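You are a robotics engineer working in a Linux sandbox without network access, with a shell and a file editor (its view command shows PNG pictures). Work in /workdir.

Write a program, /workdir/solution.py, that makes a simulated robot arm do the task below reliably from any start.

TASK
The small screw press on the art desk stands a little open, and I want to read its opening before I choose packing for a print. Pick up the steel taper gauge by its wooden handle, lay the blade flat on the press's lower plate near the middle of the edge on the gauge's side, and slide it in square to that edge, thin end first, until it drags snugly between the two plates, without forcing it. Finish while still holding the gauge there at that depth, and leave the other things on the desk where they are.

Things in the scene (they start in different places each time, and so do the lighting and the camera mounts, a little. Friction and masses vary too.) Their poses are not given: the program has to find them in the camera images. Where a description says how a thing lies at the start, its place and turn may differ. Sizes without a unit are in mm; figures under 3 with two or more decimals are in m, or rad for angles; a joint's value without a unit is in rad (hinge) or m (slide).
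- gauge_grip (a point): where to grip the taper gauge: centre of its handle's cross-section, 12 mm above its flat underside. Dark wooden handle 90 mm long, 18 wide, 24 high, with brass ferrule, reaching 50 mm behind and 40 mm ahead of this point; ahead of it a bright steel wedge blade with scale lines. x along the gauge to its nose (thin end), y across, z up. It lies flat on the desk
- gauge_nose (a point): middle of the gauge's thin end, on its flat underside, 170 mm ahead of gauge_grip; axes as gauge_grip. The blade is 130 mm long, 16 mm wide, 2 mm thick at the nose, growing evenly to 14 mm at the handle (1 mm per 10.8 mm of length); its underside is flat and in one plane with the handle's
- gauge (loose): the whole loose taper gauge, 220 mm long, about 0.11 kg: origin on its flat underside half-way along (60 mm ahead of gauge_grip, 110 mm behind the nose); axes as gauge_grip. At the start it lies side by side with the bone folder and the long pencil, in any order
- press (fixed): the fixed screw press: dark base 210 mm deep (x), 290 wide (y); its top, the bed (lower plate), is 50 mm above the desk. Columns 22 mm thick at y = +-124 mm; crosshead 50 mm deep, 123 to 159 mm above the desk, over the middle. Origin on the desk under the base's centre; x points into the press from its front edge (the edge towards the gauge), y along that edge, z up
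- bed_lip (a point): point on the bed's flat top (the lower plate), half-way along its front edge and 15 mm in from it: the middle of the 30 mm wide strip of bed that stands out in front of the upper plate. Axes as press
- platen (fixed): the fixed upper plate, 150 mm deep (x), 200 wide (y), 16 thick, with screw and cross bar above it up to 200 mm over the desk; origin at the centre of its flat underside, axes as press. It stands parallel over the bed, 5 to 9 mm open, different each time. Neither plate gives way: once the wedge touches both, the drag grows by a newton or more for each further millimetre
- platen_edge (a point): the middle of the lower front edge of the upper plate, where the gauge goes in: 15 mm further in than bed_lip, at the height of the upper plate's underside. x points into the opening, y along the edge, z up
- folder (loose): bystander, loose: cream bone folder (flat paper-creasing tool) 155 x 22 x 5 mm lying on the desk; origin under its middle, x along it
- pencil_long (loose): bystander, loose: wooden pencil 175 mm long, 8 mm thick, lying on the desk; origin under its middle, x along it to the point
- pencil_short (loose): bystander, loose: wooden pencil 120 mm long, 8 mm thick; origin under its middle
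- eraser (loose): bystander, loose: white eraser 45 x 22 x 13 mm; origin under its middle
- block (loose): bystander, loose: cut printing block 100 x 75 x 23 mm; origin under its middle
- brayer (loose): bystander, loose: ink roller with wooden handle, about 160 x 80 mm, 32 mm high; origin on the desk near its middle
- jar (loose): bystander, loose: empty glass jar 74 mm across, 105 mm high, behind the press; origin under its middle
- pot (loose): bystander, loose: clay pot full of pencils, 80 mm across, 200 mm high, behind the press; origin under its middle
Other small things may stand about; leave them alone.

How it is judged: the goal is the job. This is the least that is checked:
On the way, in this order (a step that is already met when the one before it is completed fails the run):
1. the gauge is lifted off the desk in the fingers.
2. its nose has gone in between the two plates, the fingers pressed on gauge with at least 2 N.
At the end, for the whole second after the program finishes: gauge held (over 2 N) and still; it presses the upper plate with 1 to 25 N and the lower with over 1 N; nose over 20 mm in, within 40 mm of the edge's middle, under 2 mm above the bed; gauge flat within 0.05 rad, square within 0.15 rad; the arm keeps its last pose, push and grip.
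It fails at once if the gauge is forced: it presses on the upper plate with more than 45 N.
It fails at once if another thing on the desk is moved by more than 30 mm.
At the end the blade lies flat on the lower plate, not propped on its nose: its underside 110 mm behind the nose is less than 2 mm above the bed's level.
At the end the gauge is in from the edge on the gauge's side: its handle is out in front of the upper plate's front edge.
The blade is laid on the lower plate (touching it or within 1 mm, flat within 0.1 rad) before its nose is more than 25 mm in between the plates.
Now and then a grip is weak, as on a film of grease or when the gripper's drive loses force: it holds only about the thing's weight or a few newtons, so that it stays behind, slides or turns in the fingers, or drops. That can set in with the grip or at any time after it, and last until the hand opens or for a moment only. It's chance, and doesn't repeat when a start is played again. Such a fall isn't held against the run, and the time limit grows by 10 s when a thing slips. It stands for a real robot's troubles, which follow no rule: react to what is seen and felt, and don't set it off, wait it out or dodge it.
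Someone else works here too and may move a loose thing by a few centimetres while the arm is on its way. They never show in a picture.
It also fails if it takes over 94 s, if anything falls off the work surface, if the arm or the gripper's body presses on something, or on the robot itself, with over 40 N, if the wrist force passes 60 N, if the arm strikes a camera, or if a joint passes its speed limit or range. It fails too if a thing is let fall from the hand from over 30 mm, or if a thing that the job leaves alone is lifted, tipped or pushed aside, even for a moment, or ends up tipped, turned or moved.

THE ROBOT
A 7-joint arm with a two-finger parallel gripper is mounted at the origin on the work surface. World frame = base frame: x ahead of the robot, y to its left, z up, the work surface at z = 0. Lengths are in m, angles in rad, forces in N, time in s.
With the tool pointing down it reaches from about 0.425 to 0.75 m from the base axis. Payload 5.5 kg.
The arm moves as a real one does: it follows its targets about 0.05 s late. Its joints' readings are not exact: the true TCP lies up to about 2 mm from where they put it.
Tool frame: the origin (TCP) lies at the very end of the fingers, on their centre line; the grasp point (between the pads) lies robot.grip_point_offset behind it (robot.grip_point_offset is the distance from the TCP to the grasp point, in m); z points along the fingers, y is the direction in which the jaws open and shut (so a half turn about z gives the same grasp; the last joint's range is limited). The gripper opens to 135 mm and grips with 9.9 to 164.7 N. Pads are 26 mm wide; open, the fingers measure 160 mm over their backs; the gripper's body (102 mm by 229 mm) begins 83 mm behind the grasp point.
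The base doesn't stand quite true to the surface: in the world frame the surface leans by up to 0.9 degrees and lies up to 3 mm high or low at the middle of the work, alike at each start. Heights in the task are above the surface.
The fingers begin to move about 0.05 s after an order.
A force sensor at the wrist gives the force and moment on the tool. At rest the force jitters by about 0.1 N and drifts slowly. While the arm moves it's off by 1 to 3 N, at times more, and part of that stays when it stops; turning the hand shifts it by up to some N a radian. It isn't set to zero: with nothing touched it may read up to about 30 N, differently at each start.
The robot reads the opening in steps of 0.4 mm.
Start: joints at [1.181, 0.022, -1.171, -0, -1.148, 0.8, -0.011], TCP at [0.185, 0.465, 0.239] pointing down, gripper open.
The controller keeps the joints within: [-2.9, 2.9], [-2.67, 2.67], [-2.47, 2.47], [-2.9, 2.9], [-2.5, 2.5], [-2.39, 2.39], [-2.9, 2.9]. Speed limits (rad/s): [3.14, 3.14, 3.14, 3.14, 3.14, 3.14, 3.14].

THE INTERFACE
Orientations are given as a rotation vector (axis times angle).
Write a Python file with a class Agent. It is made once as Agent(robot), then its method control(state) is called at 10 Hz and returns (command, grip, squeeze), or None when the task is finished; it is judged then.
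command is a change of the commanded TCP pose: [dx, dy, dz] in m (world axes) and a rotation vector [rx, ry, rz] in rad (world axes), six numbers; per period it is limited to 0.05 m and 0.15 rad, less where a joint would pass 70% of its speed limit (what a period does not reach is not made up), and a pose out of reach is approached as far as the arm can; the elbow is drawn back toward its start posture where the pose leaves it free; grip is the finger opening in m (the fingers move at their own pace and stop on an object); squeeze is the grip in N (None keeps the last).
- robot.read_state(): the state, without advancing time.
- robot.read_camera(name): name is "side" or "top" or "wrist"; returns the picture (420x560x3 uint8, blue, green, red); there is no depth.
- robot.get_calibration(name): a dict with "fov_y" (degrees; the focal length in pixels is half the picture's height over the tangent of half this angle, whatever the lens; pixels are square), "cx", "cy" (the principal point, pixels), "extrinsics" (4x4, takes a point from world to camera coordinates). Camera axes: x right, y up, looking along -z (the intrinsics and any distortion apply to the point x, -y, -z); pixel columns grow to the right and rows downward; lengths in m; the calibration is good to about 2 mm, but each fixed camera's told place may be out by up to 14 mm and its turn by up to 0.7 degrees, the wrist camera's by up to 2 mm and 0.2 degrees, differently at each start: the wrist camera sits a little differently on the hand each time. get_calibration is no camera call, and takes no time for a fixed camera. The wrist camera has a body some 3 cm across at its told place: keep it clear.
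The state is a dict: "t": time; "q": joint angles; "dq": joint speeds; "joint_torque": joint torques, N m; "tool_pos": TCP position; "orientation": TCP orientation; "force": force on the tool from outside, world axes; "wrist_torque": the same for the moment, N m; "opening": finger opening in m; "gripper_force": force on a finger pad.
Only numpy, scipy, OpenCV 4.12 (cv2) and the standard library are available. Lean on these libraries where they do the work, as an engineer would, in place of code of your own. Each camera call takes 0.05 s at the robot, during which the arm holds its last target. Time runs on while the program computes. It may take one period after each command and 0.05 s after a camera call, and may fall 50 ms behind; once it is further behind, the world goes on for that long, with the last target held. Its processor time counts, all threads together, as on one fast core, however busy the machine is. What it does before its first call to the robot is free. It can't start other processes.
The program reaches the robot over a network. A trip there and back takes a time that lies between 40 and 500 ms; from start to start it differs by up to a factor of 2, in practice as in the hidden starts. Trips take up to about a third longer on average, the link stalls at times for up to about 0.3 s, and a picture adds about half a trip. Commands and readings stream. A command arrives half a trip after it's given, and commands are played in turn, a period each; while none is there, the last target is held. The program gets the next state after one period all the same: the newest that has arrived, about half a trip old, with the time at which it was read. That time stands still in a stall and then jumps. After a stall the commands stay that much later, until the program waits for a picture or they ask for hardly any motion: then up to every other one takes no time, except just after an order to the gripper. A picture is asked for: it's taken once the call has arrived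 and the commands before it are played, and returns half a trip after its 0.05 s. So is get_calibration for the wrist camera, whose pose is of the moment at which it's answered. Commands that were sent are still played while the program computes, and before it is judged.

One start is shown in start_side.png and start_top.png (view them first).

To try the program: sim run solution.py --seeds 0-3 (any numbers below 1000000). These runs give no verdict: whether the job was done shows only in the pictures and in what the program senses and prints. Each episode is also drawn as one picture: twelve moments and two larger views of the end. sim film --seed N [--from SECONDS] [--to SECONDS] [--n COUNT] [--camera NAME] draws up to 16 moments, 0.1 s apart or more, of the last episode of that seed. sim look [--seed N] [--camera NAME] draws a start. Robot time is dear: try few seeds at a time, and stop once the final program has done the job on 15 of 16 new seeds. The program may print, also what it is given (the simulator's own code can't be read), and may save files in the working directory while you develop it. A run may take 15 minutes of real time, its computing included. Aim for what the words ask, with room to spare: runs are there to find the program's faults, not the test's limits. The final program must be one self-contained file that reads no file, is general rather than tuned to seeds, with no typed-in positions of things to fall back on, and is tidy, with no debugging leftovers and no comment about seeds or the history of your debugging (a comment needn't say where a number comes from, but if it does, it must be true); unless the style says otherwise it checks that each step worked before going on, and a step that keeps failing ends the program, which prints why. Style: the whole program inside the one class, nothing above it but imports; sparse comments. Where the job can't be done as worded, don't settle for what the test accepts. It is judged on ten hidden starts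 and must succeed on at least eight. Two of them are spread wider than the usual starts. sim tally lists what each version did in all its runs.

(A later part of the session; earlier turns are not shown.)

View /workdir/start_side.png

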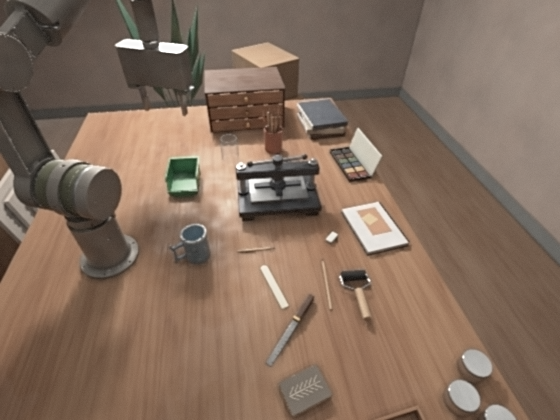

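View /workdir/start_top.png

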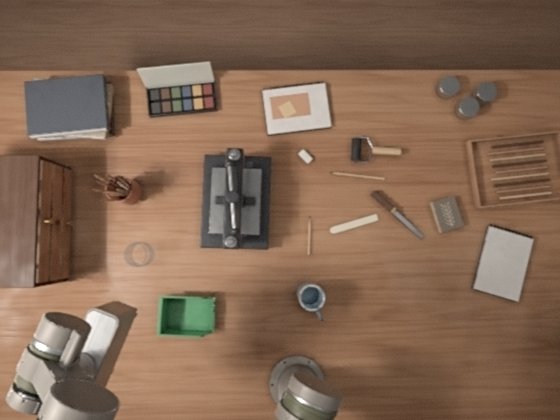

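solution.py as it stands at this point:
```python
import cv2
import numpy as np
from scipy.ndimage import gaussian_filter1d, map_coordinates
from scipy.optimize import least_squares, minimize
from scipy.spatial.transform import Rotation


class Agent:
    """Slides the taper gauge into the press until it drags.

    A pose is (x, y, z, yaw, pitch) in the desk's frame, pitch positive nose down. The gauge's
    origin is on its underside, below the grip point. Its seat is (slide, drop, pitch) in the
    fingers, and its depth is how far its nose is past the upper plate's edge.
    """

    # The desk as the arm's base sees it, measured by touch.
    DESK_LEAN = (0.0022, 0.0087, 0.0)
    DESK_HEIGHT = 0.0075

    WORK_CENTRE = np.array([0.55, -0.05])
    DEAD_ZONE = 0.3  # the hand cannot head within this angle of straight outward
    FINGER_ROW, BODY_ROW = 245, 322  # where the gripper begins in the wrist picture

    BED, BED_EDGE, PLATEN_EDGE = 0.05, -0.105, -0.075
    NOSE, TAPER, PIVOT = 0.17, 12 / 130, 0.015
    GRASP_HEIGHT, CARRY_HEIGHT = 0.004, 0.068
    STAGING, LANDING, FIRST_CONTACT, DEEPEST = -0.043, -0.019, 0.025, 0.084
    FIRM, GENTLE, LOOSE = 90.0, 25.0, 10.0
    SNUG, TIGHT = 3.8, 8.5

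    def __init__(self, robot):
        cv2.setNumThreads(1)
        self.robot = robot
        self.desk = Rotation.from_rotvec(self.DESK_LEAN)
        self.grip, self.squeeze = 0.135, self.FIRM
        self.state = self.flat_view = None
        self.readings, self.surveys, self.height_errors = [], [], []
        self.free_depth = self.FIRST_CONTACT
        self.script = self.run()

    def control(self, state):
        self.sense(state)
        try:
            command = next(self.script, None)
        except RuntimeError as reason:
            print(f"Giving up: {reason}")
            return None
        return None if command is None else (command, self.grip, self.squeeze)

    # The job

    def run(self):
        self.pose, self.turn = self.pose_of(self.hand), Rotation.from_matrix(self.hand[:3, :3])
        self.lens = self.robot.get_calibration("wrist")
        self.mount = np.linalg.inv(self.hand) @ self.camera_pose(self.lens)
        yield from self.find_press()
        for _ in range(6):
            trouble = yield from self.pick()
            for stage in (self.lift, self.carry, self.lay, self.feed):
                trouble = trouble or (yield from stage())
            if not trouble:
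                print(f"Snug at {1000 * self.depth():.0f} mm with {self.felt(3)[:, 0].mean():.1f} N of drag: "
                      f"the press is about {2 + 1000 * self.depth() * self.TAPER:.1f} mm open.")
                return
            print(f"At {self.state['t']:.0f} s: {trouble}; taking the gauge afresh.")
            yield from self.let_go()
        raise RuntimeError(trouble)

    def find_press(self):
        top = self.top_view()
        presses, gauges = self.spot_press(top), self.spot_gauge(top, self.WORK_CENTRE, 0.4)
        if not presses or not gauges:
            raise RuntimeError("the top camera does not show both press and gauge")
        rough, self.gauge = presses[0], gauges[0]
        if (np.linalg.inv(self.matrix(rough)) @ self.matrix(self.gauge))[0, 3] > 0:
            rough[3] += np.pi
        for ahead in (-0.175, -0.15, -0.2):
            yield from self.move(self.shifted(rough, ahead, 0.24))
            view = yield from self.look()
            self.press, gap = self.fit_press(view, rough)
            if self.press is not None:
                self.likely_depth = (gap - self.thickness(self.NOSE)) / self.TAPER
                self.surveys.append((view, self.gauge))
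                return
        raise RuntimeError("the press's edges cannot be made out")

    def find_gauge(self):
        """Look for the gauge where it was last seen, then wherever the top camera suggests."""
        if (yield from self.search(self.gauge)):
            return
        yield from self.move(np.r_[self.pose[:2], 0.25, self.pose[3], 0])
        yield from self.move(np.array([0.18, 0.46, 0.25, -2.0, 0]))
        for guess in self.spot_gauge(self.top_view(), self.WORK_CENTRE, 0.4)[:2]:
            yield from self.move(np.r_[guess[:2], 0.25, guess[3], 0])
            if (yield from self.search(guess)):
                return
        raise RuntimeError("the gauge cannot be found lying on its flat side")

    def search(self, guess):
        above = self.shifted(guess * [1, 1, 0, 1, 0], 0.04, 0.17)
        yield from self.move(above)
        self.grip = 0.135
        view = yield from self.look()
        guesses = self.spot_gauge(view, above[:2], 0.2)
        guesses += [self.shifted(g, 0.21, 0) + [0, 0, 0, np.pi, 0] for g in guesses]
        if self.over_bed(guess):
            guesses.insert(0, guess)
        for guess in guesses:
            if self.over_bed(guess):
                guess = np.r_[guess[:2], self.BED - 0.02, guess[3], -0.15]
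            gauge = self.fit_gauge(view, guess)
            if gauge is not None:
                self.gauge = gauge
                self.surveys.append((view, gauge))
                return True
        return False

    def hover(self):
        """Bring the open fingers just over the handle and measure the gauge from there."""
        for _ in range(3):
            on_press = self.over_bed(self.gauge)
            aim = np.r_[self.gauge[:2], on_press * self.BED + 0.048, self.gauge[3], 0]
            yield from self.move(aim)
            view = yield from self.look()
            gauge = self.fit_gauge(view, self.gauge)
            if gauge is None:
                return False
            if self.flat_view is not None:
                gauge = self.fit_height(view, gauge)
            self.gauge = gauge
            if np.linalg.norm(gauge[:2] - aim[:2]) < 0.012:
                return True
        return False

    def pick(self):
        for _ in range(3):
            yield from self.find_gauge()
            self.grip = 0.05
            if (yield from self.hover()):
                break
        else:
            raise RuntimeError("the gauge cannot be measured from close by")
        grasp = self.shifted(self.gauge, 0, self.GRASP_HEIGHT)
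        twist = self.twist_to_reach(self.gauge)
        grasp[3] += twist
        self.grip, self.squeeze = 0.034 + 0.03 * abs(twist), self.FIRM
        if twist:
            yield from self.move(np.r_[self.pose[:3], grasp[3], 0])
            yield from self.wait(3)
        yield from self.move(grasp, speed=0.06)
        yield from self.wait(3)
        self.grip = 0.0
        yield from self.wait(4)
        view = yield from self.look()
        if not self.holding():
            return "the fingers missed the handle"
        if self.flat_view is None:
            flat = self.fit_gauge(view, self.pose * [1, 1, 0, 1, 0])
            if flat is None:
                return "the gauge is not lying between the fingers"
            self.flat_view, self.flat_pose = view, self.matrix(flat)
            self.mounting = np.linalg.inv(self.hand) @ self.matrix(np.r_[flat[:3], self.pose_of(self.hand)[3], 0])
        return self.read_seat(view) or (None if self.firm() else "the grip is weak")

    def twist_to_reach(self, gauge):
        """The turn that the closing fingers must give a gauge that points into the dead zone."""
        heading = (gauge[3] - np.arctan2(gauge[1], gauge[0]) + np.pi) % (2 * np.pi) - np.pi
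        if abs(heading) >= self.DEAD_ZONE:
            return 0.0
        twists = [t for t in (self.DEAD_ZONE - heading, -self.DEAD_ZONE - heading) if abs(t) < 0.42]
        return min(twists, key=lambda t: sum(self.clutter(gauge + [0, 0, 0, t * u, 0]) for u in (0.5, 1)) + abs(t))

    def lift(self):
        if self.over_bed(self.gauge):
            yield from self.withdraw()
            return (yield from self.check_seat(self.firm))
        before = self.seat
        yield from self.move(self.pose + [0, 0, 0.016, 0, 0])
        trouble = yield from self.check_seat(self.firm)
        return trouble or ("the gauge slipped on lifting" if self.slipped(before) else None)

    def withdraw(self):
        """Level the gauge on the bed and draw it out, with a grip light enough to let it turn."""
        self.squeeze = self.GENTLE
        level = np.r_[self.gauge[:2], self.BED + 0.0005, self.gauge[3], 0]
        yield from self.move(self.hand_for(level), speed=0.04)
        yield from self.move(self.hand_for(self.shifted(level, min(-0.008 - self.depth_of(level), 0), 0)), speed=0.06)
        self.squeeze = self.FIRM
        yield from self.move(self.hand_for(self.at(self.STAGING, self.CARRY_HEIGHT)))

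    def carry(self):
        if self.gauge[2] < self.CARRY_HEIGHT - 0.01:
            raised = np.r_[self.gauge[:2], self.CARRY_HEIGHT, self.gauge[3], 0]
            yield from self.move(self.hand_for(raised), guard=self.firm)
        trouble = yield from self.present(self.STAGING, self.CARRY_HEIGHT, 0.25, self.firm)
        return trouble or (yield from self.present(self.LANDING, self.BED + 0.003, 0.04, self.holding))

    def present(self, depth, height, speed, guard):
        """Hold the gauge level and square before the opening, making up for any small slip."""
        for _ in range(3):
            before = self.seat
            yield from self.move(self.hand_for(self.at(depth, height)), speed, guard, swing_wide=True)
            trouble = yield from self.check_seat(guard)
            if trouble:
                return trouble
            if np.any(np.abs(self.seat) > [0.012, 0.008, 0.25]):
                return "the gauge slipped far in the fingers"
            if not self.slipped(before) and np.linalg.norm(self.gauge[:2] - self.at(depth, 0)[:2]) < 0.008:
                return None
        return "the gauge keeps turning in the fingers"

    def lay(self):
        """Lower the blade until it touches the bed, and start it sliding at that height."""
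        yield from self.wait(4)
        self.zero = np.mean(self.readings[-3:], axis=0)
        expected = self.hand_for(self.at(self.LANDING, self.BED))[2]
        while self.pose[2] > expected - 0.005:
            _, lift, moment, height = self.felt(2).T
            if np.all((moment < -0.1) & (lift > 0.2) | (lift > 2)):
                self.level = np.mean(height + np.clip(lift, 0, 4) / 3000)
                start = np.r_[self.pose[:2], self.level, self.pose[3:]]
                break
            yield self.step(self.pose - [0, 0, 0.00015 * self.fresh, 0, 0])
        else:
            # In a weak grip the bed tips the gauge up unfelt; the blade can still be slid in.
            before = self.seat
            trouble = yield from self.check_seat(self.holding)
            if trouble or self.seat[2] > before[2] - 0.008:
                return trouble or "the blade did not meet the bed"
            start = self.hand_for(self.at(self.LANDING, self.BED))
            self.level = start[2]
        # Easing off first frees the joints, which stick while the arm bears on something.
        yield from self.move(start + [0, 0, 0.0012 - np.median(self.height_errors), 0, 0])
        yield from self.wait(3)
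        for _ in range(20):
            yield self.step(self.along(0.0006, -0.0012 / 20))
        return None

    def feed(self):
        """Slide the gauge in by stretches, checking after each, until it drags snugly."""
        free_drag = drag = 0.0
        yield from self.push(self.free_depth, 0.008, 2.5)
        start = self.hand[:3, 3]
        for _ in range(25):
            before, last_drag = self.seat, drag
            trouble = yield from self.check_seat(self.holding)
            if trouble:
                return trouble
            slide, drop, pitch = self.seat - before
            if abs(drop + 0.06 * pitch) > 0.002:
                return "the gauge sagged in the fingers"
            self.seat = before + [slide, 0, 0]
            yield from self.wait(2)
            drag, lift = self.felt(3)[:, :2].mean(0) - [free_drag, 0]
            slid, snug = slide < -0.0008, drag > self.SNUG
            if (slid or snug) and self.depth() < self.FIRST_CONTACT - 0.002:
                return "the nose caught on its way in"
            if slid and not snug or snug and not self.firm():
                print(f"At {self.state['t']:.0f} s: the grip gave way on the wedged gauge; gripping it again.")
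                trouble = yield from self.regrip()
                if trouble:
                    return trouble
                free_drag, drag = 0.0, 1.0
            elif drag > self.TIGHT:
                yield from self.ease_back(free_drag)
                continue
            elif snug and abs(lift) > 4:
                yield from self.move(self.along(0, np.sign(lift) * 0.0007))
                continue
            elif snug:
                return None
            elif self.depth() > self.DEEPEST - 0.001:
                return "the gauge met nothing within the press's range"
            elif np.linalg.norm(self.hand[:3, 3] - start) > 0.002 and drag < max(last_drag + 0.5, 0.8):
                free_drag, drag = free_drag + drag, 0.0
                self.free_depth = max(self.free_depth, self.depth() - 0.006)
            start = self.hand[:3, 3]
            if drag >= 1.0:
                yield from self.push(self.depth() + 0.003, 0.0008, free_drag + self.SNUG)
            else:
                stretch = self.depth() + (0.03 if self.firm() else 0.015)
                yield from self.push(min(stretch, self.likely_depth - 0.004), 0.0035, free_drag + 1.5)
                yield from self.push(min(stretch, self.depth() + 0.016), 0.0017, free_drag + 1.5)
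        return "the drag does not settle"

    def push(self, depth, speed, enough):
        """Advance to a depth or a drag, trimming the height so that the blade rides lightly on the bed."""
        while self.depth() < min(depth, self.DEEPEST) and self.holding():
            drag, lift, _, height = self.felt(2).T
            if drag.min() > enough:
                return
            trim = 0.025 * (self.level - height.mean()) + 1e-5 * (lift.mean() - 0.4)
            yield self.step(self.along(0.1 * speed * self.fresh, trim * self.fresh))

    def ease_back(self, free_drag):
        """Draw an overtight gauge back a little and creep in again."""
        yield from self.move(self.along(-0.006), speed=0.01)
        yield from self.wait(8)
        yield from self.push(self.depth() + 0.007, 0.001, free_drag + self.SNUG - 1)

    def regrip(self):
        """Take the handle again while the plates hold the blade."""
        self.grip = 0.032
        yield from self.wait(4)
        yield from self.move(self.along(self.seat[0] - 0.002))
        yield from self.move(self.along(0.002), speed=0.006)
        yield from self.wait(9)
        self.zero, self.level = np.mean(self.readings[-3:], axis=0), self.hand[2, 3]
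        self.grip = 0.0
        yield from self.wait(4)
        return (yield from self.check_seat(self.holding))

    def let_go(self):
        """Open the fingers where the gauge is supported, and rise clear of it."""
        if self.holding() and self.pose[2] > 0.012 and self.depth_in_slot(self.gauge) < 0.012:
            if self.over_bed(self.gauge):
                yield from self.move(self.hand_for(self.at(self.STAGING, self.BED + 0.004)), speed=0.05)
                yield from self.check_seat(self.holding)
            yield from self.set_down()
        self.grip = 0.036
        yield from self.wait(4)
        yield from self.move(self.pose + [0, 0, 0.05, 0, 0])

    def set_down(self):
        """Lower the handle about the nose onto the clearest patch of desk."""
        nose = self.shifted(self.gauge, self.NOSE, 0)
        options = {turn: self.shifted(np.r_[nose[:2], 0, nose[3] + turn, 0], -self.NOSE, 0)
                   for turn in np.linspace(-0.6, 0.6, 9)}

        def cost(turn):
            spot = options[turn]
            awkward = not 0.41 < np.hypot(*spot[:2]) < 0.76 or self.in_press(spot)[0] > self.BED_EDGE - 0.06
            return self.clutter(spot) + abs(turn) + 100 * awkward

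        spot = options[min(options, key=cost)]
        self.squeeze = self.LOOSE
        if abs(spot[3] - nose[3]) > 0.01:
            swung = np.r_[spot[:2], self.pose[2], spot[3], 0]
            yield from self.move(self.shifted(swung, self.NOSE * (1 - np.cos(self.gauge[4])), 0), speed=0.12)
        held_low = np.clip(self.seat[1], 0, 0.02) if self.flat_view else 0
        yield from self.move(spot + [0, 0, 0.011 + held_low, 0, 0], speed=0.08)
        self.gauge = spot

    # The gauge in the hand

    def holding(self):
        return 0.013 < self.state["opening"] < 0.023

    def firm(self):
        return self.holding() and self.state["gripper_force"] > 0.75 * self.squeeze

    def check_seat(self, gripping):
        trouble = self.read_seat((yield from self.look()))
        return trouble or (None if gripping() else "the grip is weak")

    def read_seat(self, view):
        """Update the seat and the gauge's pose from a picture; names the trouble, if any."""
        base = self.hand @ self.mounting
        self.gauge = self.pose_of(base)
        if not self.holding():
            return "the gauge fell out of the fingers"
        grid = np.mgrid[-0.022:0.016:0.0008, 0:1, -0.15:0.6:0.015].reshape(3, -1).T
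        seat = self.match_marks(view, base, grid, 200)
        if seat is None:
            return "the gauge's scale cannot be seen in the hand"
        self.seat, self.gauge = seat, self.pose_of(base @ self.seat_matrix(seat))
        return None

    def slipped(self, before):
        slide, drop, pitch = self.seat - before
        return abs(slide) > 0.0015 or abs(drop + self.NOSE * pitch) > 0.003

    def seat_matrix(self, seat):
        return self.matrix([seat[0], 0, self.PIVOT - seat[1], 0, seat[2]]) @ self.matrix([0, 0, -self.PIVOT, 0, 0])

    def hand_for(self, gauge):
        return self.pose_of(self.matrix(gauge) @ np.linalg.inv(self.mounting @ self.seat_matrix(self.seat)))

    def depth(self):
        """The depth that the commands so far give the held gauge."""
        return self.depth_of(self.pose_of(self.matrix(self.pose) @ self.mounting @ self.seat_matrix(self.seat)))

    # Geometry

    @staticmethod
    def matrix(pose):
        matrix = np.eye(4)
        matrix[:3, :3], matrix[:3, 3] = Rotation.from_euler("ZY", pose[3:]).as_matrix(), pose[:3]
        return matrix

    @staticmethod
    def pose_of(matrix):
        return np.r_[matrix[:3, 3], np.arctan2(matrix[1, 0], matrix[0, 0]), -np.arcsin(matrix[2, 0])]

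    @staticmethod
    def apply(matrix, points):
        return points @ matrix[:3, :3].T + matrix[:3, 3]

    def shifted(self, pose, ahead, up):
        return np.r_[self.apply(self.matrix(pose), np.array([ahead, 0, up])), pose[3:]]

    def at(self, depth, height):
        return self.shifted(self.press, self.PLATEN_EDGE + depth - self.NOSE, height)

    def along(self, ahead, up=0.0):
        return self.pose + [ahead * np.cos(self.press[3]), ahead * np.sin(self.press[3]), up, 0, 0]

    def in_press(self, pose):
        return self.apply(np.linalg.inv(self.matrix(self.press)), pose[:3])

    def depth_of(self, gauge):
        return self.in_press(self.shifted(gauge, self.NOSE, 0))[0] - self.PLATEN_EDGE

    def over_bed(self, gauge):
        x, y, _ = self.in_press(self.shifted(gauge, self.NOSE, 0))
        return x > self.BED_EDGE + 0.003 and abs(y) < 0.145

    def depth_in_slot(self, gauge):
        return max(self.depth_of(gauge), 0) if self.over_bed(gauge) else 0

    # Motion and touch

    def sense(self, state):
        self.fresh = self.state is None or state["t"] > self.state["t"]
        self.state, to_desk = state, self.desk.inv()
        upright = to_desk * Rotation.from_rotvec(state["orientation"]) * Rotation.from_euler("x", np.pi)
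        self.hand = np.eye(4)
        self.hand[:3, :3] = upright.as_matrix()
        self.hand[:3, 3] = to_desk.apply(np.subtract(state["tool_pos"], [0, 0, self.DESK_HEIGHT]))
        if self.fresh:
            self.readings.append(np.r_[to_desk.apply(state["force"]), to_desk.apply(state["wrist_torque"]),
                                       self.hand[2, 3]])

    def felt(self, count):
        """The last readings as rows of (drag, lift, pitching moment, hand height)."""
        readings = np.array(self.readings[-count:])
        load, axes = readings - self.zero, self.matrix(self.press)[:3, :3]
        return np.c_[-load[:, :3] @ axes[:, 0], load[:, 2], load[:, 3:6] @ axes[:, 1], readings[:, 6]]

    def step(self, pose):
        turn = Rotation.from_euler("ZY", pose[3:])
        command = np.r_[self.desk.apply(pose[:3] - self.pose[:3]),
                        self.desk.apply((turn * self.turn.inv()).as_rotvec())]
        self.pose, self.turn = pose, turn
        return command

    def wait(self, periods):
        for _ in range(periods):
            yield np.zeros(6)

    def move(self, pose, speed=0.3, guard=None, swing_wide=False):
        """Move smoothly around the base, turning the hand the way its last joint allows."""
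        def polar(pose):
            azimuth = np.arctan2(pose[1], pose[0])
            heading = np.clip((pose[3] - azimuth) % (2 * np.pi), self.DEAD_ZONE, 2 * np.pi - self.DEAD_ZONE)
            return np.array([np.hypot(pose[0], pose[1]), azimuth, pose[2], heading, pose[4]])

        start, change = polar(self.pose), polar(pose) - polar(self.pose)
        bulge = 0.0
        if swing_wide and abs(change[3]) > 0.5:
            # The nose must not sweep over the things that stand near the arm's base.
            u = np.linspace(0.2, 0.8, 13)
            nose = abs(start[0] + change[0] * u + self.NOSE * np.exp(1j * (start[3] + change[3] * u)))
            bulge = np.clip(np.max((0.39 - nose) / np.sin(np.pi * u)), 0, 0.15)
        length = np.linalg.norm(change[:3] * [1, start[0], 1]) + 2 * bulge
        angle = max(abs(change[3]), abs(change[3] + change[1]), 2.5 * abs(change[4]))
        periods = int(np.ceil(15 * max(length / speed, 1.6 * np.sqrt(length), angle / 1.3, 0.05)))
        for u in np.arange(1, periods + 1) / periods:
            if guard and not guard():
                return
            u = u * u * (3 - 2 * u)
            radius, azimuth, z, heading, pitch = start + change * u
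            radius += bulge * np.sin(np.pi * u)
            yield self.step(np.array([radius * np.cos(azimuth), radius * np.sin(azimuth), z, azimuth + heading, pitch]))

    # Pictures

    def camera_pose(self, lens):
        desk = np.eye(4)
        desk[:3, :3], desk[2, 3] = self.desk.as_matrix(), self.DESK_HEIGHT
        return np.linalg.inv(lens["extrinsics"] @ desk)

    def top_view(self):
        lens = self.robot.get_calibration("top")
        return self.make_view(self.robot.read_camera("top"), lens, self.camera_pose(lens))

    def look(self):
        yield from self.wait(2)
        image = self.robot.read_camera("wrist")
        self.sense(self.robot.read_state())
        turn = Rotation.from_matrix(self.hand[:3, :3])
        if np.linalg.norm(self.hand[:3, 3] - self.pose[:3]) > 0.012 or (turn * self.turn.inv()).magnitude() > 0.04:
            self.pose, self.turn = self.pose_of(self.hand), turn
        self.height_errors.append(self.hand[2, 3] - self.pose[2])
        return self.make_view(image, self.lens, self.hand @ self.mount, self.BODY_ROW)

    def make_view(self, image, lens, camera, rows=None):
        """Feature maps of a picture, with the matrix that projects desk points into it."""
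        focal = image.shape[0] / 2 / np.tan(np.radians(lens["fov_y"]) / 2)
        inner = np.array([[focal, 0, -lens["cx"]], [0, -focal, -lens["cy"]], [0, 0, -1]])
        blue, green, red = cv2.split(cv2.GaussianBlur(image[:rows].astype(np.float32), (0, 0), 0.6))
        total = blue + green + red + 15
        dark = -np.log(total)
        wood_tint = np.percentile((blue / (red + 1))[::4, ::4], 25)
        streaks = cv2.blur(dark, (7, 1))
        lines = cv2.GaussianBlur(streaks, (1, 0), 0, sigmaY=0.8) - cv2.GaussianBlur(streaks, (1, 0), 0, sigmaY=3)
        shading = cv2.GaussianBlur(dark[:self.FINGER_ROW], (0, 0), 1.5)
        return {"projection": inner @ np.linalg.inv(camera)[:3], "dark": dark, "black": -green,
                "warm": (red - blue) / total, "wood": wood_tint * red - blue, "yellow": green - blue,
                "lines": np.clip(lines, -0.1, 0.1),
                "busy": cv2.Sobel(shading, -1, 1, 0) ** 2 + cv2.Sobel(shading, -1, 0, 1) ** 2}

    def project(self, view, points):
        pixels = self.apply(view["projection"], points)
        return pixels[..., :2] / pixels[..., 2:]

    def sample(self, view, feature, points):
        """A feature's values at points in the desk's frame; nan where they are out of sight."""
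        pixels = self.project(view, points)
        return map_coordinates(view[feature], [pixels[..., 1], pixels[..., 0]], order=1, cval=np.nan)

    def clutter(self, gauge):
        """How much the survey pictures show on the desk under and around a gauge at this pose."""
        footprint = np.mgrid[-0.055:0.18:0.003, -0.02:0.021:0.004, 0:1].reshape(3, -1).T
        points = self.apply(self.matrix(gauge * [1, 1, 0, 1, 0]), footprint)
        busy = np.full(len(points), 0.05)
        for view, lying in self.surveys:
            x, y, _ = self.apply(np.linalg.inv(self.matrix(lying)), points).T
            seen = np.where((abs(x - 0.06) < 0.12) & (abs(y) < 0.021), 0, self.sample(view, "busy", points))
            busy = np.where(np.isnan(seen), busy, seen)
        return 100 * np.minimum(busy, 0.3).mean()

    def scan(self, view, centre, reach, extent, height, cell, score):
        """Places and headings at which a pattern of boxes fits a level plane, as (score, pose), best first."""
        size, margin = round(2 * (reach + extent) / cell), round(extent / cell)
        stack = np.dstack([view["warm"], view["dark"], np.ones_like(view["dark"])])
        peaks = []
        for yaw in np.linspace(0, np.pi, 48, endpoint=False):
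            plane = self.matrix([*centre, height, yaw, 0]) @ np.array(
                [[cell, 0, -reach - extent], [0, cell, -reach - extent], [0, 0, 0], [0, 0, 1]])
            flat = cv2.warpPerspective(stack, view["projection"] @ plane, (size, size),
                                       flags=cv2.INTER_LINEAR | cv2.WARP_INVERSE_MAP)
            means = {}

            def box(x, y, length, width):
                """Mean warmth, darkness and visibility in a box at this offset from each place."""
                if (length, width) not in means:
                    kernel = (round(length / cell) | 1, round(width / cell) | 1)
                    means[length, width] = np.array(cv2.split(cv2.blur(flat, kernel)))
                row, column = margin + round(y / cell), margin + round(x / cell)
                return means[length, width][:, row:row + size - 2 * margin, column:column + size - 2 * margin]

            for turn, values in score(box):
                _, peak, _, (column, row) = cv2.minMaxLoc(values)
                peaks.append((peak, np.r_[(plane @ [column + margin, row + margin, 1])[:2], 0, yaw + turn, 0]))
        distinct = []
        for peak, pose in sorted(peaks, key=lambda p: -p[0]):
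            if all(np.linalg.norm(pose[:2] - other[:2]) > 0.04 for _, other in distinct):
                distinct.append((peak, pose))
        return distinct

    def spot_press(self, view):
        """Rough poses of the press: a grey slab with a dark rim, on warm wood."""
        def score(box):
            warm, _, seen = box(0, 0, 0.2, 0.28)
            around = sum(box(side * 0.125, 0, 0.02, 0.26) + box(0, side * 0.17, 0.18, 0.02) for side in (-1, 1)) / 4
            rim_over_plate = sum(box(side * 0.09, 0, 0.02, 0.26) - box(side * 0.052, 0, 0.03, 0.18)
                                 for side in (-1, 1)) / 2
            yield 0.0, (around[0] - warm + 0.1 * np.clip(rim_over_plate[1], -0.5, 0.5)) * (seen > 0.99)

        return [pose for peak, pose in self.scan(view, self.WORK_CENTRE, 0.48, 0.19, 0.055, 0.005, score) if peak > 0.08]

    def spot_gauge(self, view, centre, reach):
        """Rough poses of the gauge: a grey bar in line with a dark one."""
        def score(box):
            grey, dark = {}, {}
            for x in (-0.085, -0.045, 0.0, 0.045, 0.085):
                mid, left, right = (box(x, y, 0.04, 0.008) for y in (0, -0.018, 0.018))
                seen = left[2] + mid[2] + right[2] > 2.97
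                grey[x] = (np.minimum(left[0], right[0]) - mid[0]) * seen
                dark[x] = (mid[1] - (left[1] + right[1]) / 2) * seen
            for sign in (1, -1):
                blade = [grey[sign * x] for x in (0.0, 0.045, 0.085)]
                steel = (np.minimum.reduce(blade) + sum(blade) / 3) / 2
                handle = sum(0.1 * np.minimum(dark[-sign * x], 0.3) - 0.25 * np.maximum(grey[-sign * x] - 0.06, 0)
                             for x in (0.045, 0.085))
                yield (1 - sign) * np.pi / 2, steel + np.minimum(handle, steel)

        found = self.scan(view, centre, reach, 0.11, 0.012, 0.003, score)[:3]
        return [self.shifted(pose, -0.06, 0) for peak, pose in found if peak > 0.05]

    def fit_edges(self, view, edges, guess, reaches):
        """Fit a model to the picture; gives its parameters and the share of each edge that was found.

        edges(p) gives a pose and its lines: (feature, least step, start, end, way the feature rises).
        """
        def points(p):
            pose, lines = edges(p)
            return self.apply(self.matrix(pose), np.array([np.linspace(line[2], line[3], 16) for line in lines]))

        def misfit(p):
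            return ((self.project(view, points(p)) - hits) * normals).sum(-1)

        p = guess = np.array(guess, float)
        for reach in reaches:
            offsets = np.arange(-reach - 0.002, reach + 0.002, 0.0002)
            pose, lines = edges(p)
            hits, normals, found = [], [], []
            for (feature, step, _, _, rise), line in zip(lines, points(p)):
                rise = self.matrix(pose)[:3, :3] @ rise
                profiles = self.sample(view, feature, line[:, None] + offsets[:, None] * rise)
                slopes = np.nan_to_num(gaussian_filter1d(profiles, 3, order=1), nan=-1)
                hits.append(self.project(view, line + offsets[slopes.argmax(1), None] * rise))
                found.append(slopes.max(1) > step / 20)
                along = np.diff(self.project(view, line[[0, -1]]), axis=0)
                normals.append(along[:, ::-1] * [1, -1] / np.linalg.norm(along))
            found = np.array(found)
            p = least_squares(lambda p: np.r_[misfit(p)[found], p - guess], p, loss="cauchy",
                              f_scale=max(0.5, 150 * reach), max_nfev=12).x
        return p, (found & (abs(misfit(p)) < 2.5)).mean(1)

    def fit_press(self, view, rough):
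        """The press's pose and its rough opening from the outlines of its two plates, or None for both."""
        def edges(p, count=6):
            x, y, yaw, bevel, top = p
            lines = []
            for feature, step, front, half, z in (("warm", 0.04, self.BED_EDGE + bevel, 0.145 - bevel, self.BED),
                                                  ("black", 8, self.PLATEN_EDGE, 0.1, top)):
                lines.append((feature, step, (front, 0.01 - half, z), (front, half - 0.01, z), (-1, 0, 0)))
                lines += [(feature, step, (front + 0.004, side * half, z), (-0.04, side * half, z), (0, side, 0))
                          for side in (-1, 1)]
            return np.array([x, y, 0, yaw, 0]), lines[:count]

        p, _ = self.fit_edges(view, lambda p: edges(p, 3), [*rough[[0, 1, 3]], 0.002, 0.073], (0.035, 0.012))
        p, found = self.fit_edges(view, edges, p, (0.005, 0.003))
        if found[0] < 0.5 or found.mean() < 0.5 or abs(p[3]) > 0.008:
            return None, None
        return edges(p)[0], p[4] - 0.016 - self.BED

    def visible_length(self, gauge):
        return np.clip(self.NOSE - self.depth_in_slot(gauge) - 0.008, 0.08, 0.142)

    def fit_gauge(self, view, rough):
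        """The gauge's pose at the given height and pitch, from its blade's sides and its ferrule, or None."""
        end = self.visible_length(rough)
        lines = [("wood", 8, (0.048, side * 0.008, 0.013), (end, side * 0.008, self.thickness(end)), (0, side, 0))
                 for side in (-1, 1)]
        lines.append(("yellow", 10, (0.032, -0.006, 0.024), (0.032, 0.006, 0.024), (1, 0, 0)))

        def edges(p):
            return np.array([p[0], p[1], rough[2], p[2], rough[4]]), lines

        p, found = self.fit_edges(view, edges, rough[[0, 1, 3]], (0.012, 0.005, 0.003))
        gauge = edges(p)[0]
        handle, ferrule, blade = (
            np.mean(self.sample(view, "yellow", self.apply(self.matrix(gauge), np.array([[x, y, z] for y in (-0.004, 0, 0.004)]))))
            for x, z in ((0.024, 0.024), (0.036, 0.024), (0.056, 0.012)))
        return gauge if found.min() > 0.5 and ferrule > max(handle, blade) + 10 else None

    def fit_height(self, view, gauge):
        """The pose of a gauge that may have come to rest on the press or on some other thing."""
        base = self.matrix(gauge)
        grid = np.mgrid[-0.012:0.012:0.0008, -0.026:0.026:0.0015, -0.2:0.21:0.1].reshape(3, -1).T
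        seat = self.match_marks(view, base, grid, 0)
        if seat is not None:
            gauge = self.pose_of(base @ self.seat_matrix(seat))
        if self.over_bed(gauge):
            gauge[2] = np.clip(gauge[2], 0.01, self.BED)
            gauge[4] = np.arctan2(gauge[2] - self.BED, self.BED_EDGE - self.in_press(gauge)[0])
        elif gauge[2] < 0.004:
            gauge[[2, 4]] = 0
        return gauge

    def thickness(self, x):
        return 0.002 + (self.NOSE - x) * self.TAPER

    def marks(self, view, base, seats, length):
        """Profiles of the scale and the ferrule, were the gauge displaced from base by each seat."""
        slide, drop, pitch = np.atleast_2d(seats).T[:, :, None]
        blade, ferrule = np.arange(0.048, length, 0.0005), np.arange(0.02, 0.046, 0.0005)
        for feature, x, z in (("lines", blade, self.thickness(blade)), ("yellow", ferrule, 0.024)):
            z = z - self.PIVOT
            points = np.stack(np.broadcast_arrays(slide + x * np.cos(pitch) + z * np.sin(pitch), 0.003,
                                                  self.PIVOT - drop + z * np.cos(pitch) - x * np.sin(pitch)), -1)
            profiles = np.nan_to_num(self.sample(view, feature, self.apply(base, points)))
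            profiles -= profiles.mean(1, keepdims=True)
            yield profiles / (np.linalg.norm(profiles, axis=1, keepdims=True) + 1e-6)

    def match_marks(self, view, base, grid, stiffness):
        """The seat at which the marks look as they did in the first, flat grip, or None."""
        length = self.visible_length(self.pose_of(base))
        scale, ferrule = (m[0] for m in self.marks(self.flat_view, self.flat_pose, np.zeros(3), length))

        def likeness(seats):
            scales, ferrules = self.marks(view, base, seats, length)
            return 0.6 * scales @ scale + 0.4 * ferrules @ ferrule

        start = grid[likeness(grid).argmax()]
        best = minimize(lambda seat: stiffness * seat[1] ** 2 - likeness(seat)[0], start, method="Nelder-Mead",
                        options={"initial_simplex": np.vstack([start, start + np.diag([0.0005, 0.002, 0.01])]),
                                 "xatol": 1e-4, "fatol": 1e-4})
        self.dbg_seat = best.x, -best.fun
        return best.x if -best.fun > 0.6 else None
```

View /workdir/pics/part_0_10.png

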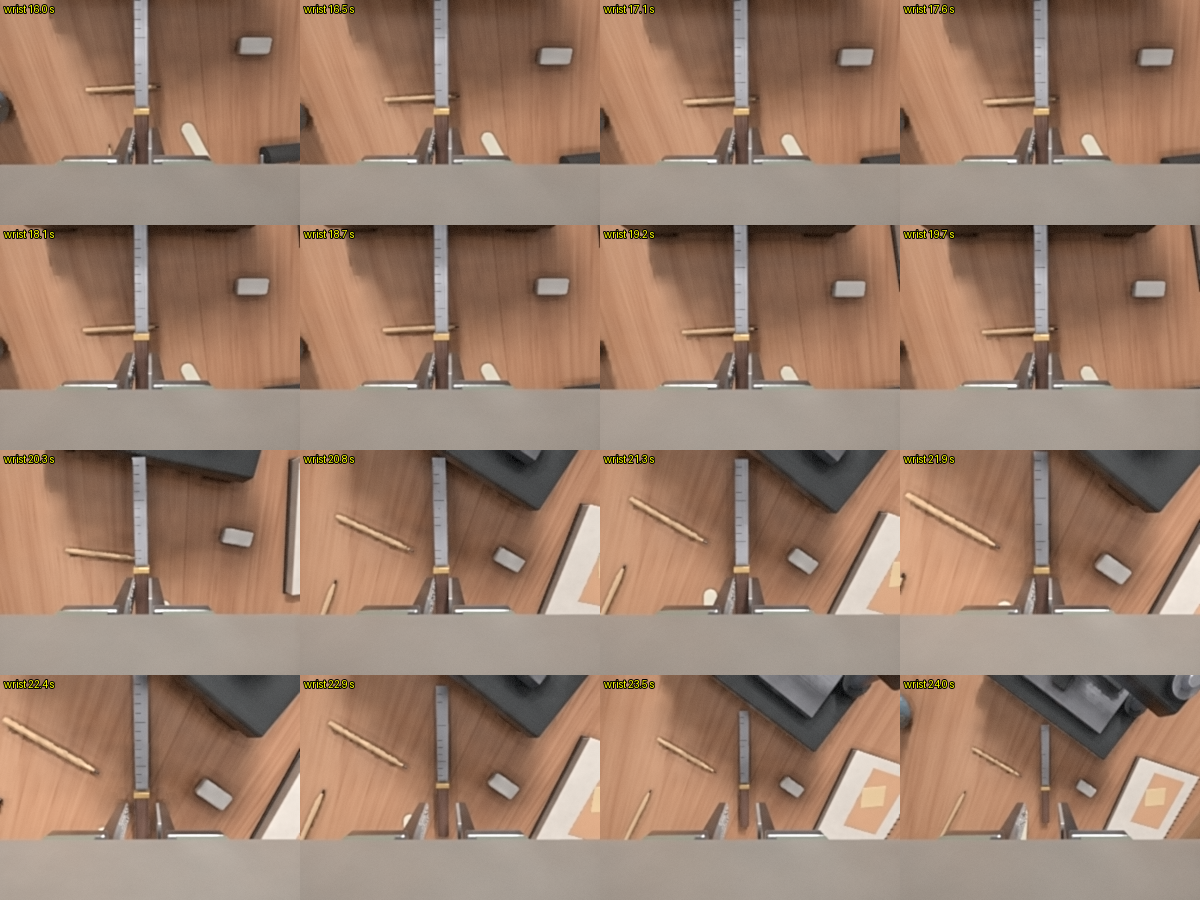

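```bash
cd /workdir; cat > ed.py <<'E'
s=open('solution.py').read()
def rep(a,b):
    global s
    assert s.count(a)==1,(s.count(a),a)
    s=s.replace(a,b)
def between(a,b,new):
    global s
    i=s.index(a);j=s.index(b,i);s=s[:i]+new+s[j:]
def save(): open('solution.py','w').write(s)
E
python3 - <<'E'
from ed import *
rep('''            self.press, gap = self.fit_press(view, rough)
            if self.press is not None:
                self.likely_depth = (gap - self.thickness(self.NOSE)) / self.TAPER
''','''            self.press = self.fit_press(view, rough)
            if self.press is not None:
''')
rep('''"""The press's pose and its rough opening from the outlines of its two plates, or None for both."""''','''"""The press's pose from the outlines of its two plates, or None."""''')
rep('''        if found[0] < 0.5 or found.mean() < 0.5 or abs(p[3]) > 0.008:
            return None, None
        return edges(p)[0], p[4] - 0.016 - self.BED
''','''        return edges(p)[0] if found[0] > 0.5 and found.mean() > 0.5 and abs(p[3]) < 0.008 else None
''')
rep('''    GRASP_HEIGHT, CARRY_HEIGHT = 0.004, 0.068
    STAGING, LANDING, FIRST_CONTACT, DEEPEST = -0.043, -0.019, 0.025, 0.084
''','''    GRASP_HEIGHT, CARRY_HEIGHT = 0.004, 0.062
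    ARRIVAL_HEIGHT = 0.1  # from here a gauge that tips nose down swings clear of the press's base
    CLEAR, LANDING, FIRST_CONTACT, DEEPEST = -0.05, -0.02, 0.025, 0.084
''')
rep("SNUG, TIGHT = 3.8, 8.5","SNUG, TIGHT = 3.5, 10.0")
rep('''        self.squeeze = self.FIRM
        yield from self.move(self.hand_for(self.at(self.STAGING, self.CARRY_HEIGHT)))
''','''        yield from self.move(self.hand_for(self.at(self.LANDING, self.CARRY_HEIGHT)), speed=0.06)
        self.squeeze = self.FIRM
        yield from self.wait(2)
''')
between("    def carry(self):","    def feed(self):",'''    def carry(self):
        if not self.over_bed(self.gauge):
            raised = np.r_[self.gauge[:2], self.CARRY_HEIGHT, self.gauge[3], 0]
            yield from self.move(self.hand_for(raised), guard=self.firm)
            return (yield from self.present(self.ARRIVAL_HEIGHT, 0.25, self.firm))
        return None

    def present(self, height, speed, guard):
        """Hold the gauge level and square with its nose over the bed, making up for any small slip."""
        goal = self.at(self.LANDING, height)
        for _ in range(3):
            before = self.seat
            yield from self.move(self.hand_for(goal), speed, guard, swing_wide=True)
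            trouble = yield from self.check_seat(self.holding)
            if trouble:
                return trouble
            arrived = np.linalg.norm(self.gauge[:2] - goal[:2]) < 0.008 and abs(self.depth() - self.LANDING) < 0.008
            if np.any(np.abs(self.seat) > [0.012, 0.008, 0.25]):
                return "the gauge slipped far in the fingers"
            if arrived and not self.slipped(before):
                return None
            if not guard():
                return "the grip is weak"
        return "the gauge keeps turning in the fingers"

    def lay(self):
        """Lower the blade until it touches the bed, and start it sliding at that height."""
        for _ in range(2):
            trouble = yield from self.present(self.BED + 0.003, 0.07, self.holding)
            if trouble:
                return trouble
            start = self.hand_for(self.at(self.LANDING, self.BED))
            self.level = yield from self.touch_down(start)
            if self.level is None:
                # In a weak grip the bed tips the gauge up unfelt; the blade can still be slid in.
                before = self.seat
                trouble = yield from self.check_seat(self.holding)
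                if trouble or self.seat[2] > before[2] - 0.008:
                    return trouble or "the blade did not meet the bed"
                start = self.hand_for(self.at(self.LANDING, self.BED))
                self.level = start[2]
            if abs(self.level - start[2]) < 0.0012:
                break
        # Easing off first frees the joints, which stick while the arm bears on something.
        start[2] = self.level + 0.0012 - np.median(self.height_errors)
        yield from self.move(start)
        yield from self.wait(3)
        for _ in range(20):
            yield self.step(self.along(0.0006, -0.0012 / 20))
        return None

    def touch_down(self, expected):
        """The hand's height at which the nose meets the bed, or None if nothing is felt."""
        yield from self.move(expected + [0, 0, 0.003, 0, 0])
        yield from self.wait(4)
        self.zero = np.mean(self.readings[-3:], axis=0)
        while self.pose[2] > expected[2] - 0.005:
            _, lift, moment, height = self.felt(2).T
            if np.all((moment < -0.1) & (lift > 0.2) | (lift > 2)):
                return np.mean(height + np.clip(lift, 0, 4) / self.NOSE_STIFFNESS)
            yield self.step(self.pose - [0, 0, 0.00015 * self.fresh, 0, 0])
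        return None

''')
rep("    SNUG, TIGHT = 3.5, 10.0\n","    SNUG, TIGHT = 3.5, 10.0\n    NOSE_STIFFNESS, DRAG_STIFFNESS = 3000.0, 6000.0\n")
rep("abs(drop + 0.06 * pitch) > 0.002","abs(drop + 0.75 * self.visible_length(self.gauge) * pitch) > 0.002")
rep("snug and abs(lift) > 4:","snug and abs(lift) > 0.8 * drag:")
between("            if drag >= 1.0:","        return \"the drag does not settle\"",'''            if drag > 2.0:
                yield from self.move(self.along((self.SNUG + 2 - drag) / self.DRAG_STIFFNESS), speed=0.002)
            elif drag >= 1.0:
                yield from self.push(self.depth() + 0.004, 0.001, free_drag + 2.5)
            else:
                yield from self.push(self.depth() + (0.02 if self.firm() else 0.01), 0.0023, free_drag + 1.5)
''')
between("    def let_go(self):","        self.grip = 0.036",'''    def let_go(self):
        """Open the fingers where the gauge is supported, and rise clear of it."""
        if self.holding() and self.pose[2] > 0.012 and self.depth_in_slot(self.gauge) < 0.012:
            if self.depth_of(self.gauge) > self.CLEAR + 0.005:
                yield from self.move(self.along(self.CLEAR - self.depth_of(self.gauge)), speed=0.05)
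                yield from self.check_seat(self.holding)
            yield from self.set_down()
''')
save()
w=open('wrap.txt').read()
w=w.replace('"offset %.2f likely %.1f" % (1e3*np.median(self.height_errors), 1e3*self.likely_depth)','"offset %.2f" % (1e3*np.median(self.height_errors))')
open('wrap.txt','w').write(w)
E
cat > mk.sh <<'E'
# usage: mk.sh name "condition" periods
cat solution.py wrap.txt > $1.py
cat >> $1.py <<F
    fired = 0
    def inject(self, out):
        if out is None or not hasattr(self, "seat"): return out
        if self.fired == 0 and self.holding() and ($2):
            self.fired = 1; print("INJECT", self.state["t"], self.depth())
        if 0 < self.fired <= $3:
            self.fired += 1
            return out[0], ${4:-0.026}, out[2]
        return out
F
E
bash mk.sh fa "self.pose[2]>0.078" 3; bash mk.sh fb "hasattr(self,'level') and self.level and self.depth()>-0.008" 3; bash mk.sh fc "hasattr(self,'level') and self.level and self.depth()>0.032" 3
sim run fa.py --seeds 3; sim run fb.py --seeds 4; sim run fc.py --seeds 5
```

```text
seed 3: ran (79.9 s, 1.87 s of it while the program computed)
  peaks (forces smoothed over 0.04 s; joint_speed as a share of its limit): {'wrist_N': 8.74, 'joint_speed': 0.25}; upsets: ['gauge was moved 25 mm at 7.1 s']
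  printed:
      5.7 fit [0.4624 0.2695 1.6175 0.0042 0.0725] [0.9 1.  1.  1.  1.  1. ]
      8.5 fit [ 0.4619 -0.27    1.4978] [1. 1. 1.]
      10.5 fit [ 0.46   -0.2679  1.5049] [1. 1. 1.]
      13.4 fit [ 0.463  -0.2679  1.5183] [1. 1. 1.]
      13.4 seat [-0.  0. -0.] 1.0 grip 90 
      14.9 seat [-0.  -0.   2.3] 1.0 grip 90 
    INJECT 16.0583 -0.1990377282909921
    At 18 s: the gauge fell out of the fingers; taking the gauge afresh.
      20.5 fit [ 0.4859 -0.1704  1.5678] [1.  0.9 1. ]
      20.5 fit [0.4791 0.1433 4.7578] [0.1 0.  0. ]
      20.5 fit [0.4863 0.1586 4.7111] [0.9 1.  0. ]
      20.5 fit [ 0.4859 -0.1704  7.8513] [1.  0.9 1. ]
      31.3 fit [ 0.4847 -0.1683  1.5689] [1. 1. 1.]
      33.3 fit [ 0.4855 -0.1686  1.5718] [1. 1. 1.]
      33.3 seat [  1.2  -1.5 -46.1] 0.97 grip 0 
      36.5 seat [ -1.2  -1.3 -49.9] 0.99 grip 9 
    At 36 s: the grip is weak; taking the gauge afresh.
      39.5 fit [ 0.4871 -0.1688  1.572 ] [1. 1. 1.]
      41.6 fit [ 0.4871 -0.1684  1.5713] [1. 1. 1.]
      41.6 seat [  1.3  -1.7 -44. ] 0.97 grip 0 
      44.7 seat [ -1.3  -1.1 -47.5] 0.99 grip 90 
      46.2 seat [ -1.3  -1.  -47.8] 0.99 grip 90 
      49.1 seat [ -1.3  -1.2 -47.2] 0.99 grip 90 
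      51.2 seat [ -1.3  -1.3 -46.5] 0.99 grip 90 
      57.3 laid at 0.42 offset 0.49
      62.6 seat [ -1.3  -1.9 -40.8] 0.99 grip 90 felt [ 0.47  0.23 -0.02] depth 25.6
      72.6 seat [ -1.3  -0.7 -58. ] 0.98 grip 90 felt [ 0.21  1.56 -0.13] depth 45.6
      77.9 seat [ -1.4  -0.2 -66.3] 0.98 grip 90 felt [ 5.4  -1.72  1.1 ] depth 54.3
    Snug at 54 mm with 5.5 N of drag: the press is about 7.0 mm open.
    d/run_22559822.pkl
seed 3 drawn, picture: /workdir/pics/film_15_3.png
1 run
seed 4: ran (63.89 s, 1.82 s of it while the program computed)
  peaks (forces smoothed over 0.04 s; joint_speed as a share of its limit): {'wrist_N': 11.08, 'joint_speed': 0.41}
  printed:
      6.0 fit [0.51   0.2688 1.3679 0.0052 0.071 ] [1. 1. 1. 1. 1. 1.]
      12.6 fit [ 0.4938 -0.1441  5.4093] [1. 1. 1.]
      14.7 fit [ 0.4933 -0.1439  5.4168] [1. 1. 1.]
      17.6 fit [ 0.4933 -0.1452  5.4211] [1. 1. 1.]
      17.6 seat [-0.  -0.   0.2] 1.0 grip 26 
    At 18 s: the grip is weak; taking the gauge afresh.
      20.7 fit [ 0.4923 -0.1459  5.4149] [1. 1. 1.]
      22.7 fit [ 0.4936 -0.1445  5.4244] [1. 1. 1.]
      22.7 seat [ 0.5 -1.6  2. ] 0.97 grip 0 
      26.0 seat [-0.6 -0.4  6.3] 0.99 grip 90 
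      27.4 seat [-0.6 -0.1  2.4] 0.99 grip 90 
      34.3 seat [-0.6  0.9 -5.3] 0.98 grip 90 
      36.4 seat [-0.6  0.6 -3. ] 0.98 grip 90 
    INJECT 42.4917 -0.007999995809867946
      42.6 laid at 0.22 offset 0.50
    At 44 s: the gauge fell out of the fingers; taking the gauge afresh.
      47.2 fit [0.4804 0.0487 1.475 ] [0.5 0.  0. ]
      47.2 fit [0.5116 0.337  4.5917] [1.  0.2 0. ]
      47.2 fit [0.481  0.0004 1.5324] [1. 0. 1.]
      47.2 fit [ 0.9818 -1.4734  1.8478] [0.6 0.4 0. ]
      47.2 fit [ 0.4806 -0.0218  7.8199] [0.9 0.2 0.5]
      47.2 fit [0.5247 0.5658 4.604 ] [1.  0.4 0. ]
      47.2 fit [0.4656 0.1175 5.0194] [0.4 0.4 0. ]
      56.5 fit [0.4781 0.0081 1.4449] [0. 1. 1.]
      56.5 fit [0.4869 0.1963 4.6908] [0.1 1.  0. ]
      56.5 fit [2.9617 9.6365 5.4948] [0.7 0.3 0. ]
      56.5 fit [0.5235 0.4611 4.676 ] [0.1 0.9 0. ]
      56.5 fit [ 0.4812 -0.0217  7.8277] [0.9 0.3 0.7]
      56.5 fit [2.6177 7.7306 8.4801] [0.2 0.7 0. ]
      62.2 fit [ 0.4792 -0.0006  1.4388] [0.1 1.  1. ]
      62.2 fit [0.5403 0.8457 4.6262] [1.  0.9 0. ]
      62.2 fit [0.3725 0.0412 4.9446] [0.  0.8 0. ]
      62.2 fit [0.5194 0.3064 4.5779] [1.  0.2 0. ]
      62.2 fit [ 0.4768 -0.022   7.7266] [0.2 0.9 0.4]
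      62.2 fit [0.3095 0.4872 8.0859] [1.  0.9 0. ]
    Giving up: the gauge cannot be found lying on its flat side
    d/run_22564433.pkl
seed 4 drawn, picture: /workdir/pics/film_16_4.png
1 run
seed 5: ran (55.97 s, 1.17 s of it while the program computed)
  peaks (forces smoothed over 0.04 s; joint_speed as a share of its limit): {'wrist_N': 8.69, 'joint_speed': 0.44}
  printed:
      5.8 fit [0.4712 0.2374 1.4678 0.0039 0.0706] [1. 1. 1. 1. 1. 1.]
      11.1 fit [ 0.5156 -0.1586  4.563 ] [1. 1. 1.]
      13.1 fit [ 0.5154 -0.1583  4.5616] [1. 1. 1.]
      15.9 fit [ 0.5137 -0.1583  4.5617] [1. 1. 1.]
      15.9 seat [ 0. -0.  0.] 1.0 grip 6 
    At 16 s: the grip is weak; taking the gauge afresh.
      18.9 fit [ 0.5125 -0.1581  4.5612] [1. 1. 1.]
      20.9 fit [ 0.5137 -0.1582  4.5594] [1. 1. 1.]
      20.9 seat [-0.  -0.1 -1.9] 0.96 grip 0 
      23.9 seat [-0.1  0.1  0.6] 0.99 grip 90 
      25.3 seat [-0.1  0.3 -0.5] 0.99 grip 90 
      30.8 seat [-0.2  0.7 -3.4] 0.99 grip 90 
      32.8 seat [-0.2  0.7 -3.7] 0.99 grip 90 
      38.7 laid at 0.4 offset 0.57
      43.8 seat [-0.2  0.8 -6.8] 0.98 grip 90 felt [-0.16 -0.14 -0.03] depth 25.6
    INJECT 46.825 0.0320444119993102
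      48.5 seat [ -2.6   2.4 -15.9] 0.99 grip 90 felt [-0.5   0.98 -0.12] depth 33.4
    At 49 s: the grip gave way on the wedged gauge; gripping it again.
      52.1 seat [ -0.9   7.4 -51.4] 0.96 grip 90 felt [-0.95  0.95 -0.28] depth 28.4
      54.0 seat [ -0.9   7.6 -53.3] 0.97 grip 90 felt [7.07 3.21 1.72] depth 31.7
    Snug at 32 mm with 6.1 N of drag: the press is about 4.9 mm open.
    d/run_22568679.pkl
seed 5 drawn, picture: /workdir/pics/film_17_5.png
1 run
```

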